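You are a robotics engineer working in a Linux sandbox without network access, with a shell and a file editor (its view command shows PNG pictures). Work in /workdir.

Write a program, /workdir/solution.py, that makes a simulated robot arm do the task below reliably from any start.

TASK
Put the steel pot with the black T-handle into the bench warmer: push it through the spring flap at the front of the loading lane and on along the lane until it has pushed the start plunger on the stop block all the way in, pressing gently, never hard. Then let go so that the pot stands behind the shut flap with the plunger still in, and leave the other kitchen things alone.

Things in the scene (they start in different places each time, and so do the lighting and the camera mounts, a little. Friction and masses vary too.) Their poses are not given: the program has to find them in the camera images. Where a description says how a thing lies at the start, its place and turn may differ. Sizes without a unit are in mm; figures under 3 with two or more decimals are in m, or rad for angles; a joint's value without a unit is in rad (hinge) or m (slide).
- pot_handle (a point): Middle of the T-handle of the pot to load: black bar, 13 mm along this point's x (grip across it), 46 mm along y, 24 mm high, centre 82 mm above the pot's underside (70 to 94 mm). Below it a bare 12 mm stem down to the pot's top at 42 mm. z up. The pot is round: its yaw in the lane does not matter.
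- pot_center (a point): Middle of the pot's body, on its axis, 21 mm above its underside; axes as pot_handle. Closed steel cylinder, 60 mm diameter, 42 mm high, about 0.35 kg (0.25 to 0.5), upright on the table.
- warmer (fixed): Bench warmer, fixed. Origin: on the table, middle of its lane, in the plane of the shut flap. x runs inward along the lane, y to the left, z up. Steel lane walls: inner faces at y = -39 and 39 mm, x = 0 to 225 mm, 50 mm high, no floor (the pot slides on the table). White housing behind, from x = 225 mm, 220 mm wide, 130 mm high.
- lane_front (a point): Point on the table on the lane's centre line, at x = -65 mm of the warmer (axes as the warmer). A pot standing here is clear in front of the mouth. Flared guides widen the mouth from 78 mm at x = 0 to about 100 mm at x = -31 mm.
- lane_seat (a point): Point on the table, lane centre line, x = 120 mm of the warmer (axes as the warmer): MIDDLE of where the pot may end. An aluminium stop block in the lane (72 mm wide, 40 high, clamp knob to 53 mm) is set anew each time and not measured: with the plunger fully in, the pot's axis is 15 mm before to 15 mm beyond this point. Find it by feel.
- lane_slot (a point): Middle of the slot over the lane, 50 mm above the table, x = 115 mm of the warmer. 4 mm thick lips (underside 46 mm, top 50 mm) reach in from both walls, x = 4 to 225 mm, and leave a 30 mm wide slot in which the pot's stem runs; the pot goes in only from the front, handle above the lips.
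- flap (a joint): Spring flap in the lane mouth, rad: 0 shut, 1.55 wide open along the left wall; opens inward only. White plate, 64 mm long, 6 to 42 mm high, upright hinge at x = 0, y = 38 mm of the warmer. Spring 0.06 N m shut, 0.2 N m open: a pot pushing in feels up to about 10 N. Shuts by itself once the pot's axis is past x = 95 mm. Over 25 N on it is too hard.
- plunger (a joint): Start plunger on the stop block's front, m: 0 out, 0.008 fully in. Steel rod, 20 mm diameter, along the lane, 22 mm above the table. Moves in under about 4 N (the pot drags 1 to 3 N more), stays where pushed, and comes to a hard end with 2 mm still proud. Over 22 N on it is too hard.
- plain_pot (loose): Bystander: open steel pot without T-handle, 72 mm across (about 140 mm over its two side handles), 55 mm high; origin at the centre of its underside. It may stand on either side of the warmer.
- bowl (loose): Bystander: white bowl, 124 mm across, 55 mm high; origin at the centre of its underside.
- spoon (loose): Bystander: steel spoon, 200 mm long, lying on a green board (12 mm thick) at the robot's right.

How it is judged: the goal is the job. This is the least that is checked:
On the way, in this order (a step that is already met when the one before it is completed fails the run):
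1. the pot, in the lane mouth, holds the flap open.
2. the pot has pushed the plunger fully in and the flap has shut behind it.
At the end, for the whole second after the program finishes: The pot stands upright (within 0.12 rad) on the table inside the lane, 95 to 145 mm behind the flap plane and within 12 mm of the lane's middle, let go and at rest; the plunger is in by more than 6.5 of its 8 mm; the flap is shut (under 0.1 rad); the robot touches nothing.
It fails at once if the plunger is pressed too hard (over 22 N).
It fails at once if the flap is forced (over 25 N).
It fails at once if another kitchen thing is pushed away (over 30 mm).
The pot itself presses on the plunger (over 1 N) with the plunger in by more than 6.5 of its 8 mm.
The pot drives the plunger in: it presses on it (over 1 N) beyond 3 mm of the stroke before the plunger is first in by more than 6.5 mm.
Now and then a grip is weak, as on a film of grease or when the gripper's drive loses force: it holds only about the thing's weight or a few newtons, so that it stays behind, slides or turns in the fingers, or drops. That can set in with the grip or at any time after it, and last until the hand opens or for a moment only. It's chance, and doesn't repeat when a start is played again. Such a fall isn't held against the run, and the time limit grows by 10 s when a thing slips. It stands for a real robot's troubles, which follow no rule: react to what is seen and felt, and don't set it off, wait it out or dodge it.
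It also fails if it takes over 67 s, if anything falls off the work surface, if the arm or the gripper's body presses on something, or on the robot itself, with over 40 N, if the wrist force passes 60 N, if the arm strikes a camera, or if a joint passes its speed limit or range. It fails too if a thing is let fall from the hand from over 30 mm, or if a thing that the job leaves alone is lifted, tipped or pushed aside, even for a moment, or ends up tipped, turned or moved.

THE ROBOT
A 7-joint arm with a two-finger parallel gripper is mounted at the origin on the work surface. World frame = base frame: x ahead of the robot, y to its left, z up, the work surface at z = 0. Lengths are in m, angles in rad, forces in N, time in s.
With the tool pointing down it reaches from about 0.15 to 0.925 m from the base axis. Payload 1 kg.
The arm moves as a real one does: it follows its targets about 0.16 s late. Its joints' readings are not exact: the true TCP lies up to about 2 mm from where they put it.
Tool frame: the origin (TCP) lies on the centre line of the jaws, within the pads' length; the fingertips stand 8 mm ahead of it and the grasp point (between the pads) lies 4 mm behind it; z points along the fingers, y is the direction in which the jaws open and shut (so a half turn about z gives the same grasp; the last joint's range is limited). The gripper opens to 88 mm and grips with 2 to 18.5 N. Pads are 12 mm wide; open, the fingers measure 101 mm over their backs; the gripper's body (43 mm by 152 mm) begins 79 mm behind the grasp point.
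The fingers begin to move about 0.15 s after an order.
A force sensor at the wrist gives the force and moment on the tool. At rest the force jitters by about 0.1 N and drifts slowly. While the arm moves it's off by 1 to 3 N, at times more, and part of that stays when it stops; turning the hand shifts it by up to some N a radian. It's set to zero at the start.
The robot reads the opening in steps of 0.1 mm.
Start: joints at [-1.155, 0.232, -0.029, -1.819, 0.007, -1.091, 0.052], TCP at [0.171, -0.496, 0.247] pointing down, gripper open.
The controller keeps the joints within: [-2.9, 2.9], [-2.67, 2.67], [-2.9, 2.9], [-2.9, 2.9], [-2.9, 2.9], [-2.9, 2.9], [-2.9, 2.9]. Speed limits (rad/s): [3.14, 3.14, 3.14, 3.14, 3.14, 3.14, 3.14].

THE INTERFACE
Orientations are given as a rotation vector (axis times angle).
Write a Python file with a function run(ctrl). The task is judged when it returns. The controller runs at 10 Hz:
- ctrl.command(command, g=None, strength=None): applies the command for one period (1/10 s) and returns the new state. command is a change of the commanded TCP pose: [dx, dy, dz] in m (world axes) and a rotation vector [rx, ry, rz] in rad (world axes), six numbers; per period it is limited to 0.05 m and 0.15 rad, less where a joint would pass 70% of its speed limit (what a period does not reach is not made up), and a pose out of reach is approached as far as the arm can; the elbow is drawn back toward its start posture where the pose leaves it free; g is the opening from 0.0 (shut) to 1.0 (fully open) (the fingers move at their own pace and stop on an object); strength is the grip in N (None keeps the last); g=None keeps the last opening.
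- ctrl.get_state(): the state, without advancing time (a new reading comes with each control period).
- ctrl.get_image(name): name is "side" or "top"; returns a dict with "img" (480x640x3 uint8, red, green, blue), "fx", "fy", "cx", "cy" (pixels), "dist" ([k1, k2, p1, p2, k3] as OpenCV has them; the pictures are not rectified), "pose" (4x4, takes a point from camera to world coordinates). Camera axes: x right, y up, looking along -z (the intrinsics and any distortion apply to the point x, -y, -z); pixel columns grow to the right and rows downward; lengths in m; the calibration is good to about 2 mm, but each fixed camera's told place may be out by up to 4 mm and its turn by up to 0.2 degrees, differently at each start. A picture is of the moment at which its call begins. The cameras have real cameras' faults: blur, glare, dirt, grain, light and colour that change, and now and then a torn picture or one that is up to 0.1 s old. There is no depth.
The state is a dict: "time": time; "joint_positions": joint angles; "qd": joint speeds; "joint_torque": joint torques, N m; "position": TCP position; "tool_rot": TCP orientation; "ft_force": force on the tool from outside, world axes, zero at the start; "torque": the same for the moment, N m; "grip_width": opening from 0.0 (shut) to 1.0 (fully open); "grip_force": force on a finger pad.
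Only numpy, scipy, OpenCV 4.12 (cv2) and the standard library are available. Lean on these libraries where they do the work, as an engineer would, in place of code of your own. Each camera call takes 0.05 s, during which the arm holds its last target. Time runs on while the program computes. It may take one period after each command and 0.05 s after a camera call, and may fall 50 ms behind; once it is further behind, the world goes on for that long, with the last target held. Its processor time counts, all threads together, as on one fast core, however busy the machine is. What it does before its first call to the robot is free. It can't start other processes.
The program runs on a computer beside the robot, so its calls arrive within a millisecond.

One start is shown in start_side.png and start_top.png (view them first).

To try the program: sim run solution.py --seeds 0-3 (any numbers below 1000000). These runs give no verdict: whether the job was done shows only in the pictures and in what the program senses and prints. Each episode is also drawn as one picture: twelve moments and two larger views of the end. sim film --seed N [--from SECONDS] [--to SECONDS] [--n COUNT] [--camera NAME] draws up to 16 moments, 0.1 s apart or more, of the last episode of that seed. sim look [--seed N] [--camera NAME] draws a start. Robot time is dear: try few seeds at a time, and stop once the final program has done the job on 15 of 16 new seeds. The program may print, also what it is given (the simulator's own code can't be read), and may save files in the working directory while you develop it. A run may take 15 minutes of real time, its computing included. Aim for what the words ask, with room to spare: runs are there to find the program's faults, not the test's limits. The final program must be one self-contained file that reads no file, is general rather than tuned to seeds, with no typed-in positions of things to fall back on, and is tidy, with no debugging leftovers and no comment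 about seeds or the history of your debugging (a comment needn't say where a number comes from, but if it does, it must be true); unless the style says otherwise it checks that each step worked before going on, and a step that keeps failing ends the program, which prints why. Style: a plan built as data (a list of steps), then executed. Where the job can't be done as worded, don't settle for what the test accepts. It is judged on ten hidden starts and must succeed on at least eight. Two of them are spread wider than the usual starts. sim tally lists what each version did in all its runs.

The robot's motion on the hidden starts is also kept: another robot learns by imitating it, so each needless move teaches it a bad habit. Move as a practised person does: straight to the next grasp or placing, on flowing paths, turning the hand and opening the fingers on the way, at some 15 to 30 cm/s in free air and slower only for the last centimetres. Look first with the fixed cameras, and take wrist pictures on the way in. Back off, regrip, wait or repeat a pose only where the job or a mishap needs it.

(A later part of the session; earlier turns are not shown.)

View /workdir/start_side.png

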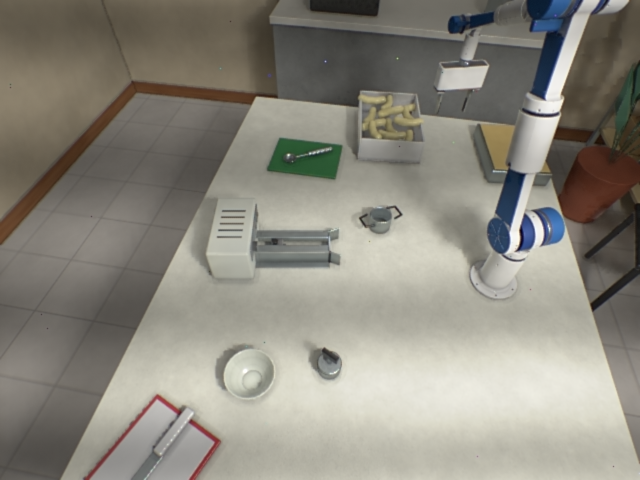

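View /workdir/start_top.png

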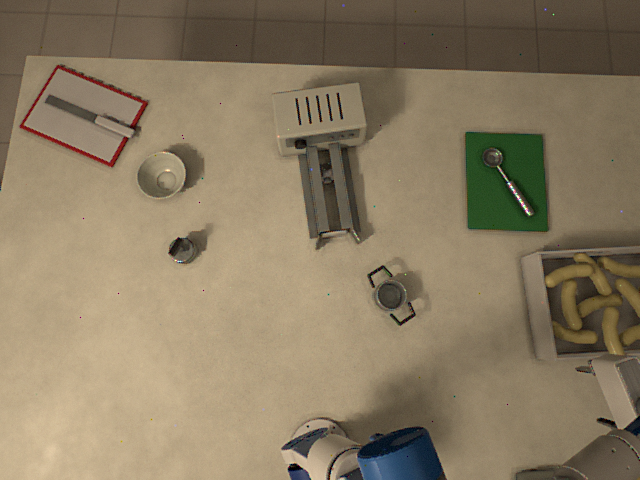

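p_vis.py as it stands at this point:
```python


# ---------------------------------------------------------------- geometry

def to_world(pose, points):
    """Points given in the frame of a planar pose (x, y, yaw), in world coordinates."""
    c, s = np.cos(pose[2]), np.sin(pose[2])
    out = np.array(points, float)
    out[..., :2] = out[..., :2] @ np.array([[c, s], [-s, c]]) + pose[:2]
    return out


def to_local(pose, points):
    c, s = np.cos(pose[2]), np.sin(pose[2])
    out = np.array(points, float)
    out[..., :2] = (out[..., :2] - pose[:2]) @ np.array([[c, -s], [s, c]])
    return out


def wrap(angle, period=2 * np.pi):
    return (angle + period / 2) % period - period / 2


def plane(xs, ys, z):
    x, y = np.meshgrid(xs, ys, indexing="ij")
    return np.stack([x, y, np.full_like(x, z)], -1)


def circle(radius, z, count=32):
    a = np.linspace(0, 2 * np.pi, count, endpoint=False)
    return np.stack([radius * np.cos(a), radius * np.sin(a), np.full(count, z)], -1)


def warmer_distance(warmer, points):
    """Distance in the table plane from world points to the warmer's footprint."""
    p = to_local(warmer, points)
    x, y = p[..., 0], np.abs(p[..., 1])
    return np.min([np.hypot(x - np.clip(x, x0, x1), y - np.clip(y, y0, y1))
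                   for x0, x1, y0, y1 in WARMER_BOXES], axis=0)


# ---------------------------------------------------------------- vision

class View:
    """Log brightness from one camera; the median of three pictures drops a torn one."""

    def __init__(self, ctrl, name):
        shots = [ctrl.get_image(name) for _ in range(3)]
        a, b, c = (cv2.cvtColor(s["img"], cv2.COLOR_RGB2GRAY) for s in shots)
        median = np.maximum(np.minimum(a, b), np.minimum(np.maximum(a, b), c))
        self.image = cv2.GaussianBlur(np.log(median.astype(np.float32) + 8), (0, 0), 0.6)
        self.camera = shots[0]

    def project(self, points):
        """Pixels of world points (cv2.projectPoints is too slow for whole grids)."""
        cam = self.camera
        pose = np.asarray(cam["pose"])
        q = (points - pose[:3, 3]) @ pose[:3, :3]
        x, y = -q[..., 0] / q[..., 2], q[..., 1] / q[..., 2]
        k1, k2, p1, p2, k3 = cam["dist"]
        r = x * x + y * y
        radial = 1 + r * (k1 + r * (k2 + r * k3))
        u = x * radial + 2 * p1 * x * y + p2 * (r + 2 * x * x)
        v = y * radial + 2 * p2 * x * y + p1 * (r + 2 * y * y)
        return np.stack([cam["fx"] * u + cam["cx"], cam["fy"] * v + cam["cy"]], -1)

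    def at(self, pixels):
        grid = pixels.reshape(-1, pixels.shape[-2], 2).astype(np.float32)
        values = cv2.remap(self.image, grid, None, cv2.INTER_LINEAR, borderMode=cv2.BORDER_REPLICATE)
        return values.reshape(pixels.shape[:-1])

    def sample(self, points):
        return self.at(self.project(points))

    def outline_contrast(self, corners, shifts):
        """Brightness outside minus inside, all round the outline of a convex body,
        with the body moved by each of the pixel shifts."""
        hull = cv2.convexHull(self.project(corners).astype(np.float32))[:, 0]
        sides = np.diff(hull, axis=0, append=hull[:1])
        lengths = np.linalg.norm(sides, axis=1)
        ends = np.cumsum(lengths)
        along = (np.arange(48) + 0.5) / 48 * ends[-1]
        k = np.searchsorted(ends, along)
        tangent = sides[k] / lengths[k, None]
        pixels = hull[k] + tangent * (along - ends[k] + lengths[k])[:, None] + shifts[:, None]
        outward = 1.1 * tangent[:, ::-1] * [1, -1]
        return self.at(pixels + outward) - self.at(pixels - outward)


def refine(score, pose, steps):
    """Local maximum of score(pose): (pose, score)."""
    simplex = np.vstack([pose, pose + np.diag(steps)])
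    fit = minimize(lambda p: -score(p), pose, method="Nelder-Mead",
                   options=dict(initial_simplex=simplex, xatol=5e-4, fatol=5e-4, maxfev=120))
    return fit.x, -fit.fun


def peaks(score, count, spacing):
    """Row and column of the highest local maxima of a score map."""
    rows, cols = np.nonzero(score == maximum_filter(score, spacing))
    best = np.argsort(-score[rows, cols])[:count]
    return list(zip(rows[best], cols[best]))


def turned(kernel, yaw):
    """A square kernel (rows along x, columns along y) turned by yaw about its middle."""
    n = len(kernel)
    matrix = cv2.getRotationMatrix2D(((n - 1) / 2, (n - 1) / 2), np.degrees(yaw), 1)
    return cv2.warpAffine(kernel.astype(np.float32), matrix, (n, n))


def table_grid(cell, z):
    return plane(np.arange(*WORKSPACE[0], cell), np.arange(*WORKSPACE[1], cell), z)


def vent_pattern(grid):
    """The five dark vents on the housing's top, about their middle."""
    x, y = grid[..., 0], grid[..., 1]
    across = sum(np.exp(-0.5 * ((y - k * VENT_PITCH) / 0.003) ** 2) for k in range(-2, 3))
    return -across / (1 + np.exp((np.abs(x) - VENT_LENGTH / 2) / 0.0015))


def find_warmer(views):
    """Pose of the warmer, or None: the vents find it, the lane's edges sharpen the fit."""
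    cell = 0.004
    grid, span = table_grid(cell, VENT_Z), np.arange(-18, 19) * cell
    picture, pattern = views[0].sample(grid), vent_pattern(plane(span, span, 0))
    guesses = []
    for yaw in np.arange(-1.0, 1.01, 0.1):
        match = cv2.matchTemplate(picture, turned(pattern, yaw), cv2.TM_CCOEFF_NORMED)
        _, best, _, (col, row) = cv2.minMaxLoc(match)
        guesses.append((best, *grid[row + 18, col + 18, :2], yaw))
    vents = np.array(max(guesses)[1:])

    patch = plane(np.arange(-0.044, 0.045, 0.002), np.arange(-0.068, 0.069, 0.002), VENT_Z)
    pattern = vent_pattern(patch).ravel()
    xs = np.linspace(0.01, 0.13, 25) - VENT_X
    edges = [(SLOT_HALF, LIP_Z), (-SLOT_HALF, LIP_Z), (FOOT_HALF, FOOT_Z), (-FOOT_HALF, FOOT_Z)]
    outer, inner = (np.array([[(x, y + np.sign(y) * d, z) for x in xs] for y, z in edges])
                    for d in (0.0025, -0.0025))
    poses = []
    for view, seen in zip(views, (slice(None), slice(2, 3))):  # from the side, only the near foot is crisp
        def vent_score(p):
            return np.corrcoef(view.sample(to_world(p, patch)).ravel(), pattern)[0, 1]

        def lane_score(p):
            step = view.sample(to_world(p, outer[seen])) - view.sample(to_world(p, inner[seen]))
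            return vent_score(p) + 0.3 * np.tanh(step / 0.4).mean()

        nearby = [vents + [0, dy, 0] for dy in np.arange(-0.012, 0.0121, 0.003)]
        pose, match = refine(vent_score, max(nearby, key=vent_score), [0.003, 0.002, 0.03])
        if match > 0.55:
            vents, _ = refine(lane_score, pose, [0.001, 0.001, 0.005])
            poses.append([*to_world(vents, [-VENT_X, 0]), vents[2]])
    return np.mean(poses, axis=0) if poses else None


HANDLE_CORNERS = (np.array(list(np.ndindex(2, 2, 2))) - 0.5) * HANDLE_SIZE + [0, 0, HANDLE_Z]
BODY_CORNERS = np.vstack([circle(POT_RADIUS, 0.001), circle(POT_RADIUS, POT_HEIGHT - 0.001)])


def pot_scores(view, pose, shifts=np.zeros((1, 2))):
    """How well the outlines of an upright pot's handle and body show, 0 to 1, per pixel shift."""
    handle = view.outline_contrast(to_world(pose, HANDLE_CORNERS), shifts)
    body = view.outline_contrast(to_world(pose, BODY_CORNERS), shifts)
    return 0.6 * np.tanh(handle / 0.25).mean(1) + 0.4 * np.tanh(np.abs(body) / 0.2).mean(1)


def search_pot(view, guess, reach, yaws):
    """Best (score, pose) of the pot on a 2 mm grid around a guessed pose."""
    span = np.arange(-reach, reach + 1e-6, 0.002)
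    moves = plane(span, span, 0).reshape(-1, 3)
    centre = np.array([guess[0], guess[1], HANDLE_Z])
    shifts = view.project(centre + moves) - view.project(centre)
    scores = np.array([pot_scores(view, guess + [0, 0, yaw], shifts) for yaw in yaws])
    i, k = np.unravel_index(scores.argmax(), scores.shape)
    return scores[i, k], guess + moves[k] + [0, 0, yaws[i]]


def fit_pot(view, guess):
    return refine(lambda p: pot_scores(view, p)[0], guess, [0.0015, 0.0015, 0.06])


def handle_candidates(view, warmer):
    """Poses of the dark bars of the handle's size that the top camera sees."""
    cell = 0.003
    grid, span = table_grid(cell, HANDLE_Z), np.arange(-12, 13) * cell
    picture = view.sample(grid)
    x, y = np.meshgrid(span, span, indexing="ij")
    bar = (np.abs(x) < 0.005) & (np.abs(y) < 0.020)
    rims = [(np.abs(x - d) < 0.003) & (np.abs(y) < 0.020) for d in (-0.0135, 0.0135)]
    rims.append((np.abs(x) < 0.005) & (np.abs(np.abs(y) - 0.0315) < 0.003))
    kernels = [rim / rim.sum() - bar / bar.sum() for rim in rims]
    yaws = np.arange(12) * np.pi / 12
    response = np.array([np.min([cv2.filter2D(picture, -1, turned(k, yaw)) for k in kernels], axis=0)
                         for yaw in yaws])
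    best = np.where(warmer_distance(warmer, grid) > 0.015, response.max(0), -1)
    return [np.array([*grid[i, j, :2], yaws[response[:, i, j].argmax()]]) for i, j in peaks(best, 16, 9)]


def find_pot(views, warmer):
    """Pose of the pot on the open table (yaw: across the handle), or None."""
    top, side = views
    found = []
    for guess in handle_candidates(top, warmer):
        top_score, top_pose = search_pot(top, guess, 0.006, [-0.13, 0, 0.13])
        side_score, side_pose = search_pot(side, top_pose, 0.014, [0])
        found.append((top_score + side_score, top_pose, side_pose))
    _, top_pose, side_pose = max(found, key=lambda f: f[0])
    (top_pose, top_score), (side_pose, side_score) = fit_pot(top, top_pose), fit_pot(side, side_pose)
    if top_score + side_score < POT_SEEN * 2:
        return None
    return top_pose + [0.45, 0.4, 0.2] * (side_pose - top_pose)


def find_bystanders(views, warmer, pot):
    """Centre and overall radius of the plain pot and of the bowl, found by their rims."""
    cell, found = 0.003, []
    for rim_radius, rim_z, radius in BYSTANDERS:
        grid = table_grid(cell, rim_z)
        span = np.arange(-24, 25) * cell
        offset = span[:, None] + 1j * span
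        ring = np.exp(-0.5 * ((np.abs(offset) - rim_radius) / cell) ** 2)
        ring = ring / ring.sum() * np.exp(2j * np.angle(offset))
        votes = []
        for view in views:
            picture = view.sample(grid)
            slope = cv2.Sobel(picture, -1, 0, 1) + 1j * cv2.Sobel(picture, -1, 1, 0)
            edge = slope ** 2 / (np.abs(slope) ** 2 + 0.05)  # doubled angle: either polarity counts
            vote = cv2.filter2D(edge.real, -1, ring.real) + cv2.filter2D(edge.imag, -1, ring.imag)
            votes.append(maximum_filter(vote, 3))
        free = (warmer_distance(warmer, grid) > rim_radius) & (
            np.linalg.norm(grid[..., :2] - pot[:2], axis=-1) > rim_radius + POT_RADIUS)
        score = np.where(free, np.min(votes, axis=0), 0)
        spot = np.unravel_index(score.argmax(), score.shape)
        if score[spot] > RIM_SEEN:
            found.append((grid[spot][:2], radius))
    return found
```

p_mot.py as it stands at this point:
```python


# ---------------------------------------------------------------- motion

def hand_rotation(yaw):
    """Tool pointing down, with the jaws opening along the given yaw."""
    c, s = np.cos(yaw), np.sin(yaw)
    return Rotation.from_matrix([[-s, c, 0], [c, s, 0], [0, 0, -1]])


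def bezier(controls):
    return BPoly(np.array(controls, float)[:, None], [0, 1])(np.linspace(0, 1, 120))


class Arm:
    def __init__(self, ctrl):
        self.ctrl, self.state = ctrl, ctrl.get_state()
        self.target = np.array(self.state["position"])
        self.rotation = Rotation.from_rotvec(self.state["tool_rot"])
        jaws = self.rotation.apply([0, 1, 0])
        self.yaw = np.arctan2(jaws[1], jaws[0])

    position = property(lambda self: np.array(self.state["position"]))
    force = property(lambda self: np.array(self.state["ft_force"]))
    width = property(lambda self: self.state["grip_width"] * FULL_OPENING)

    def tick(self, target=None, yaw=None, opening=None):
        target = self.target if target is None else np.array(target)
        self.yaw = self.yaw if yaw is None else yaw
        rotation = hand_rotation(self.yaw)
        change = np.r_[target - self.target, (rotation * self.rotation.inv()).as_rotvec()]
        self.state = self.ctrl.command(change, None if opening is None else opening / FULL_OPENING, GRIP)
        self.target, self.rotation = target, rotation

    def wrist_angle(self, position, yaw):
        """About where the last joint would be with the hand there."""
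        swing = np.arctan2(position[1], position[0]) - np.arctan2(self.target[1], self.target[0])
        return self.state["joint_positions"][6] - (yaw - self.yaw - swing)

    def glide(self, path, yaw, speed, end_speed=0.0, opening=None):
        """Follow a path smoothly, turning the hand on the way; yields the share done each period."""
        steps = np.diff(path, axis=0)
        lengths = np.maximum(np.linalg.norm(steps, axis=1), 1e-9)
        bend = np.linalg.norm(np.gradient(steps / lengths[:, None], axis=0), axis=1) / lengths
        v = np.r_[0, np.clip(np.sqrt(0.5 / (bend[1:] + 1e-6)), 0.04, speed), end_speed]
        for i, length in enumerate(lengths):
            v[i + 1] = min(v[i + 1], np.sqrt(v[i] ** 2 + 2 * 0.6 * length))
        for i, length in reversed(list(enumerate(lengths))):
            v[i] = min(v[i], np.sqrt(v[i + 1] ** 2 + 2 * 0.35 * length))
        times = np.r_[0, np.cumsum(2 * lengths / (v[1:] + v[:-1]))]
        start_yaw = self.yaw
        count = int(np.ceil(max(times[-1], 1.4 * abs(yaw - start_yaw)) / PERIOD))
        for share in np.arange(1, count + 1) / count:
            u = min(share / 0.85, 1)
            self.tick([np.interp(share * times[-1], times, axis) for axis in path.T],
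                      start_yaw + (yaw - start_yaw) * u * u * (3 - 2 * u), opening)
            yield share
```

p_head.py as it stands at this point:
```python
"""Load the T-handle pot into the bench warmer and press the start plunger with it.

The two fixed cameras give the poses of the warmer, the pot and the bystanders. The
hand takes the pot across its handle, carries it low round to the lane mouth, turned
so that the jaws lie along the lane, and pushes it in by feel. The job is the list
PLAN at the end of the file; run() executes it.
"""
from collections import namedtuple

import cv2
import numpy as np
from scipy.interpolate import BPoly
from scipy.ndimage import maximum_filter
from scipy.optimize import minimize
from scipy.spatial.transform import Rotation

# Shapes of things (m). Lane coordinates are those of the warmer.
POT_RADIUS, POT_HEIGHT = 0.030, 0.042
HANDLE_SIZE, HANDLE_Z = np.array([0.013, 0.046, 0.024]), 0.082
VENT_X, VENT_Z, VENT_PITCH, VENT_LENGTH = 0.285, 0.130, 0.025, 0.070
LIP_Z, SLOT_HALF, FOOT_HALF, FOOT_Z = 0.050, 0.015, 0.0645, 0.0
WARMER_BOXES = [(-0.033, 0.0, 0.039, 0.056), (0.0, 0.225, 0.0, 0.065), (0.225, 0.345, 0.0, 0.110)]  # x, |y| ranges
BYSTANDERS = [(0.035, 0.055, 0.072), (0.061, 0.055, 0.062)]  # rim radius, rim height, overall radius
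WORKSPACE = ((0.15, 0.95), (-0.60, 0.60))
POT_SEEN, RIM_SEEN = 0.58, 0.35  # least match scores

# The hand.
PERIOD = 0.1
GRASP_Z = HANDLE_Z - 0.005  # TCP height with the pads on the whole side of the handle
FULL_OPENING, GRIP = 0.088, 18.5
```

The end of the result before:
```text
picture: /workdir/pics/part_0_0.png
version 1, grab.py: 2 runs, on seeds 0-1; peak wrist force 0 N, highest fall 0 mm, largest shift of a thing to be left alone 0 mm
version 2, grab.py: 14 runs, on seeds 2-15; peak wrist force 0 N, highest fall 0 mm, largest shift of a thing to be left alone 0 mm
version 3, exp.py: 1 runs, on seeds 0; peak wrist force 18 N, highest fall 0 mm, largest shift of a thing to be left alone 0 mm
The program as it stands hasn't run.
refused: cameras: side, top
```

```bash
cd /workdir; cat >> p_head.py <<'E'
APPROACH_OPENING, RELEASE_OPENING = 0.048, 0.036
WRIST_LIMIT = 2.65
SENSOR_LEVER = 0.22  # from the wrist sensor down to the middle of the held pot's body

# The way through the lane. The line of travel is a little to the right, away from the flap's hinge.
ENTRY_X, FLAP_CLEAR_X, LANE_Y = -0.055, 0.086, -0.003
SEAT_RANGE = (0.097, 0.146)  # where the hard end can be felt, allowing for the cameras' error
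FLAP_FORCE, TOUCH_FORCE, SEAT_FORCE, JAM_FORCE = 1.5, 2.5, 8.5, 14.0
MAX_FAILURES = 4  # of any one step
E
python3 - <<'E'
s=open('p_vis.py').read()
s=s.replace('''    """Pose of the pot on the open table (yaw: across the handle), or None."""''','''    """Pose of the pot (yaw: across the handle) and the side camera's offset from it, or None."""''')
s=s.replace('''    return top_pose + [0.45, 0.4, 0.2] * (side_pose - top_pose)
''','''    pose = top_pose + [0.45, 0.4, 0.2] * (side_pose - top_pose)
    return pose, (side_pose - pose) * [1, 1, 0]
''')
s=s.replace('''def search_pot(view, guess, reach, yaws):
    """Best (score, pose) of the pot on a 2 mm grid around a guessed pose."""
    span = np.arange(-reach, reach + 1e-6, 0.002)''','''def search_pot(view, guess, reach, yaws, cell=0.002):
    """Best (score, pose) of the pot on a grid around a guessed pose."""
    span = np.arange(-reach, reach + 1e-6, cell)''')
open('p_vis.py','w').write(s)
s=open('p_mot.py').read()
s=s.replace('''def bezier(controls):
''','''def bezier(controls):
    """Points along a Bezier curve (or along several, if each control point is a stack of points)."""
''')
s=s.replace('''class Arm:
''','''def carry_path(start, warmer, bystanders):
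    """Shortest clear curve for the held pot that runs into the lane mouth along the lane.

    It stays low, so that a slipping pot lands upright, unless the only way is over something.
    """
    ways = [(to_world(warmer, [x, y, GRASP_Z]), lead, lift)
            for x in np.arange(-0.36, -0.05, 0.02)
            for y in to_local(warmer, start)[1] * np.array([0.3, 0.6, 1.0, 1.4])
            for lead, lift in [(0.02, 0.02), (0.06, 0.02), (0.03, 0.12)]]
    end = to_world(warmer, [ENTRY_X, LANE_Y, GRASP_Z])
    controls = []
    for via, lead, lift in ways:
        up = np.array([0, 0, lift])
        before = to_world(warmer, [ENTRY_X - lead, LANE_Y, GRASP_Z + max(0.005, lift - 0.02)])
        controls.append([start, start + up, start + up, via + up, before, end])
    paths = bezier(np.swapaxes(controls, 0, 1))
    gaps = [warmer_distance(warmer, paths) - 0.015]
    gaps += [np.linalg.norm(paths[..., :2] - centre, axis=-1) - radius - 0.02 for centre, radius in bystanders]
    height = paths[..., 2] - GRASP_Z
    crowding = np.where(height < 0.065, np.maximum(POT_RADIUS - np.min(gaps, axis=0), 0), 0)
    steps = np.diff(paths, axis=0)
    lengths = np.linalg.norm(steps, axis=-1)
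    heading = steps / lengths[..., None]
    kinks = (np.diff(heading, axis=0) ** 2).sum(axis=(0, 2))
    cost = lengths.sum(0) + 4 * height.max(0) + 0.3 * kinks + 2000 * (crowding[1:] * lengths).sum(0)
    return paths[:, cost.argmin()]


class Arm:
    """The commanded pose of a hand that points down, and the latest readings."""

''')
s=s.replace('''    width = property''','''    moment = property(lambda self: np.array(self.state["torque"]))
    width = property''')
s=s.replace('''    def tick(self, target=None, yaw=None, opening=None):
''','''    def tick(self, target=None, yaw=None, opening=None):
        """One control period; whatever is not given stays as it is."""
''')
s=s.replace("yields the share done each period","yields after each period").replace("yield share","yield")
s+='''
    def move(self, path, speed, opening=None):
        for _ in self.glide(path, self.yaw, speed, opening=opening):
            pass
'''
open('p_mot.py','w').write(s)
E
cat > p_job.py <<'E'


# ---------------------------------------------------------------- the steps

class StepFailed(Exception):
    pass


def require(condition, reason):
    if not condition:
        raise StepFailed(reason)


class Job:
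    """What is known of the scene, and one method per step. A step that did not work raises StepFailed."""

    def __init__(self, ctrl):
        self.ctrl, self.arm = ctrl, Arm(ctrl)
        self.lookout = self.arm.target.copy()  # the start, where the arm hides nothing
        self.warmer = self.pot = self.side_offset = None
        self.bystanders = []
        self.empty_force, self.empty_moment = np.zeros(3), np.zeros(3)
        self.flap_felt = False
        self.touch_x = np.inf  # where in the lane the plunger was first felt

    # What the hand feels.

    def in_lane(self, point):
        return to_local(self.warmer, point)

    def load(self):
        """Force on the held pot in lane axes. The level part is taken from the wrist's
        moment, which is far less disturbed by the arm's motion than the force is."""
        moment = self.arm.moment - self.empty_moment
        force = [-moment[1] / SENSOR_LEVER, moment[0] / SENSOR_LEVER, self.arm.force[2] - self.empty_force[2]]
        return to_local([0, 0, self.warmer[2]], force)

    def check_grip(self):
        excess = self.arm.width - HANDLE_SIZE[0]
        require(excess > -0.002, "the handle is not between the fingers")
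        require(excess < 0.002, "the handle is askew between the fingers")

    def close_on_handle(self):
        arm, readings = self.arm, []
        for _ in range(12):
            before = arm.width
            arm.tick(opening=0)
            readings.append(np.r_[arm.force, arm.moment])
            if before < RELEASE_OPENING - 0.008 and abs(arm.width - before) < 0.0003:
                break
        self.check_grip()
        return readings

    def open_hand(self, opening, target=None):
        for _ in range(10):
            self.arm.tick(target, opening=opening)
            if self.arm.width > opening - 0.008:
                return
        raise StepFailed("the fingers do not open")

    def slide(self, step, side_band):
        """One period along the lane, giving way to the walls, the lips and the table."""
        arm, (ahead, side, up) = self.arm, self.load()
        x, y, z = self.in_lane(arm.target)
        y += np.clip(0.0003 * (side - np.clip(side, *side_band)), -0.001, 0.001)
        if -ahead < TOUCH_FORCE:  # a harder push leans the pot on the table by itself
            z += np.clip(0.0002 * (up - np.clip(up, -7.0, 1.0)), -0.001, 0.001)
        turn = np.clip(wrap(self.warmer[2] - arm.yaw, np.pi), -0.08, 0.08)
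        arm.tick(to_world(self.warmer, [x + step, y, z]), arm.yaw + turn)
        self.check_grip()
        require(abs(z - GRASP_Z) < 0.005, "the handle has slid in the fingers")
        require(np.linalg.norm(arm.force - self.empty_force) < 25, "the pot is wedged")

    def eased_target(self):
        """A target that takes the push off the pot."""
        x = self.in_lane(self.arm.position)[0] - 0.0003 * max(-self.load()[0], 0)
        return to_world(self.warmer, [x, *self.in_lane(self.arm.target)[1:]])

    # The steps of the job.

    def look(self):
        views = [View(self.ctrl, name) for name in ("top", "side")]
        if self.warmer is None:
            self.warmer = find_warmer(views)
        require(self.warmer is not None, "the warmer is not to be seen")
        found = find_pot(views, self.warmer)
        require(found is not None, "no upright pot with a T-handle is to be seen")
        self.pot, self.side_offset = found
        self.bystanders = find_bystanders(views, self.warmer, self.pot)

    def reach(self):
        """Come down over the handle, turned so that the wrist can go on to the lane's direction."""
        arm, grasp = self.arm, np.array([*self.pot[:2], GRASP_Z])
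        options = []
        for yaw in arm.yaw + wrap(self.pot[2] - arm.yaw, np.pi) + np.pi * np.array([0, -1, 1]):
            for lane_yaw in yaw + wrap(self.warmer[2] - yaw, np.pi) + np.pi * np.array([0, -1, 1]):
                wrist = max(abs(arm.wrist_angle(grasp, yaw)), abs(arm.wrist_angle(self.warmer, lane_yaw)))
                options.append((wrist > WRIST_LIMIT, abs(yaw - arm.yaw) + 2 * abs(lane_yaw - yaw), yaw, lane_yaw))
        _, _, yaw, self.lane_yaw = min(options)
        start = arm.target
        rise = np.array([0, 0, np.clip(start[2] - GRASP_Z, 0.04, 0.14)])
        middle = [*(start + grasp)[:2] / 2, start[2] - 0.1 * rise[2]]
        path = bezier([start, middle, grasp + rise, grasp + 0.6 * rise, grasp])
        for _ in arm.glide(path, yaw, 0.30, opening=APPROACH_OPENING):
            if arm.position[2] < GRASP_Z + 0.04:
                require(arm.force[2] < 8, "a finger has landed on the handle")
        require(np.linalg.norm(arm.position - grasp) < 0.012, "the hand did not get to the handle")

    def grip(self):
        before_touch = np.mean(self.close_on_handle()[:2], axis=0)
        self.empty_force, self.empty_moment = before_touch[:3], before_touch[3:]

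    def carry(self):
        arm = self.arm
        x, y, _ = self.in_lane(arm.target)
        if x > ENTRY_X and abs(y) < 0.02:
            return  # taken up again in the lane's mouth
        aloft = []
        for _ in arm.glide(carry_path(arm.target, self.warmer, self.bystanders), self.lane_yaw, 0.22, 0.055):
            self.check_grip()
            load = self.load()
            require(load[2] < 5, "the pot has slid down in the fingers")
            if arm.position[2] > GRASP_Z + 0.006:
                aloft.append((np.hypot(*load[:2]), load[2]))
                drag, weight = np.transpose(aloft) * [[1], [-1]]
                require(len(drag) < 2 or drag[-2:].min() < 1.0, "the pot drags on the table")
                require(len(weight) < 4 or weight[-4:].mean() > 0.6, "the pot's weight has left the hand")

    def push_through_flap(self):
        step = 0.004
        while self.in_lane(self.arm.target)[0] < FLAP_CLEAR_X:
            step = min(step + 0.002, 0.006)
            self.slide(step, side_band=(-5.0, 1.0))
            resistance = -self.load()[0]
            self.flap_felt |= resistance > FLAP_FORCE
            require(resistance < JAM_FORCE, "the pot sticks in the lane's mouth")
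        require(self.flap_felt, "no flap was felt")

    def press_plunger(self):
        """Feel forward to the plunger, then on through its stroke until the force rises at its hard end."""
        while True:
            x, resistance = self.in_lane(self.arm.position)[0], -self.load()[0]
            if resistance > SEAT_FORCE:
                break
            require(x < SEAT_RANGE[1], "the plunger's hard end was not felt")
            if resistance > TOUCH_FORCE and x > FLAP_CLEAR_X + 0.004:
                self.touch_x = min(self.touch_x, x)
            self.slide(0.0012 if x > self.touch_x - 0.008 else 0.003, side_band=(-5.0 if x < 0.09 else -1.5, 1.0))
        self.slide(0.0, side_band=(-1.5, 1.0))
        stopped = self.in_lane(self.arm.position)[0] - x < 0.001 and -self.load()[0] > SEAT_FORCE - 1.5
        require(x > SEAT_RANGE[0] and stopped, "the pot has caught short of the plunger's hard end")
        self.pot = np.array([*self.arm.position[:2], self.arm.yaw])

    def let_go(self):
        target = self.eased_target()
        self.arm.tick(target)
        self.open_hand(RELEASE_OPENING)

    def withdraw(self):
        arm = self.arm
        arm.move(bezier([arm.target, arm.target + [0, 0, 0.07]]), 0.2)
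        arm.tick()
        require(arm.position[2] > GRASP_Z + 0.05 and np.linalg.norm(self.load()) < 4, "the hand is not free")

    def confirm(self):
        score, seen = search_pot(View(self.ctrl, "side"), self.pot + self.side_offset, 0.014, [-0.2, 0, 0.2])
        x, y = self.in_lane((seen - self.side_offset)[:2])
        print('confirm',score,x,y,self.in_lane(self.pot[:2]))

    # Steps for mishaps.

    def regrip(self):
        """Take the handle anew where it is; the part-open fingers keep the flap from driving the pot out."""
        target = self.eased_target()
        self.open_hand(RELEASE_OPENING, target)
        self.arm.tick([*target[:2], GRASP_Z])
        self.close_on_handle()

    def set_free(self):
        """Stop, put the pot down if it still hangs in the hand, open and rise clear of the handle."""
        arm = self.arm
        arm.tick((arm.target + arm.position) / 2)
        arm.tick()
        while (arm.target[2] > GRASP_Z + 0.002 and abs(arm.width - HANDLE_SIZE[0]) < 0.002
               and self.load()[2] < -1.0 and warmer_distance(self.warmer, arm.target) > POT_RADIUS):
            arm.tick(arm.target - [0, 0, min(0.004, arm.target[2] - GRASP_Z)])
        self.open_hand(APPROACH_OPENING)
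        arm.move(bezier([arm.target, [*arm.target[:2], max(arm.target[2] + 0.01, GRASP_Z + 0.06)]]), 0.2)

    def look_near_hand(self):
        """The arm hides the pot from the top camera here, so the side camera alone finds it."""
        view = View(self.ctrl, "side")
        guess = np.array([*self.arm.target[:2], 0]) + self.side_offset
        _, pose = search_pot(view, guess, 0.09, np.arange(10) * np.pi / 10, cell=0.003)
        pose, score = fit_pot(view, pose)
        print('near',score,self.in_lane(pose[:2]),self.in_lane(guess[:2]))
        require(score > POT_SEEN, "the pot is not to be seen near the hand")
        self.pot = pose - self.side_offset

    def clear_the_view(self):
        arm = self.arm
        path = bezier([arm.target, [*arm.target[:2], self.lookout[2]], self.lookout])
        for _ in arm.glide(path, arm.yaw + arm.wrist_angle(self.lookout, arm.yaw), 0.30):
            pass


# ---------------------------------------------------------------- the plan

# If a step fails, the steps named in `instead` take its place.
Step = namedtuple("Step", "action instead")
FIND_AGAIN = ["set free", "look near hand", "reach"]
STEPS = {
    "look": Step(Job.look, ["look"]),
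    "reach": Step(Job.reach, FIND_AGAIN),
    "grip": Step(Job.grip, FIND_AGAIN + ["grip"]),
    "carry": Step(Job.carry, FIND_AGAIN + ["grip", "carry"]),
    "push through flap": Step(Job.push_through_flap, ["regrip", "push through flap"]),
    "press plunger": Step(Job.press_plunger, ["regrip", "push through flap", "press plunger"]),
    "let go": Step(Job.let_go, ["let go"]),
    "withdraw": Step(Job.withdraw, ["set free"]),
    "confirm": Step(Job.confirm, ["confirm"]),
    "regrip": Step(Job.regrip, FIND_AGAIN + ["grip", "carry"]),
    "set free": Step(Job.set_free, ["set free"]),
    "look near hand": Step(Job.look_near_hand, ["clear the view", "look"]),
    "clear the view": Step(Job.clear_the_view, []),
}
PLAN = ["look", "reach", "grip", "carry", "push through flap", "press plunger", "let go", "withdraw", "confirm"]


def run(ctrl):
    job, pending, failures = Job(ctrl), list(PLAN), Counter()
    while pending:
        name = pending.pop(0)
        try:
            STEPS[name].action(job)
        except StepFailed as reason:
            failures[name] += 1
            print(f"{job.arm.state['time']:.1f} s, '{name}' failed: {reason}")
            if failures[name] >= MAX_FAILURES:
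                job.arm.tick(job.arm.position)
                print(f"Giving up: '{name}' keeps failing.")
                return
            pending[:0] = STEPS[name].instead
    print("The pot stands in the warmer with the plunger pressed in.")
E
sed -i 's/import namedtuple/import Counter, namedtuple/' p_head.py
cat > mk.sh <<'E'
cat p_head.py p_vis.py p_mot.py p_job.py > solution.py; cat solution.py p_log.py > exp.py
E
sh mk.sh
cat > tp.py <<'E'
import numpy as np,time,cv2
from solution import *
w=np.array([.5,0,0.]);im=np.full((900,1000,3),255,np.uint8)
px=lambda p:(np.array([500,300])-np.asarray(p)[...,[1,0]]*1000+[0,500]).astype(np.int32)
for x0,x1,y0,y1 in WARMER_BOXES:
    for s in(1,-1):cv2.rectangle(im,px([.5+x0,s*y0]),px([.5+x1,s*y1]),(0,0,0))
for p,b in[((.08,-.19),[]),((.12,-.12),[]),((-.07,-.12),[]),((-.19,-.32),[]),((-.07,-.03),[]),((-.15,-.02),[]),((.04,.42),[(np.array([.47,.22]),.072)]),((.1,.13),[(np.array([.47,.16]),.072)])]:
    t=time.time();P=carry_path(np.array([.5+p[0],p[1],GRASP_Z]),w,b);print(p,round(time.time()-t,3),(P[:,2].max()-GRASP_Z).round(3),(warmer_distance(w,P).min()-.03).round(3))
    cv2.polylines(im,[px(P)],False,(0,0,255))
    for c,r in b:cv2.circle(im,px(c),int(r*1e3),(255,0,0))
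cv2.imwrite('z.png',im[:650])
E
python3 tp.py
```

View /workdir/z.png

```text
(0.08, -0.19) 0.027 0.017 0.012
(0.12, -0.12) 0.016 0.017 0.012
(-0.07, -0.12) 0.015 0.017 0.012
(-0.19, -0.32) 0.026 0.017 0.012
(-0.07, -0.03) 0.022 0.017 0.008
(-0.15, -0.02) 0.022 0.017 0.012
(0.04, 0.42) 0.023 0.017 0.012
(0.1, 0.13) 0.022 0.11 -0.03
```

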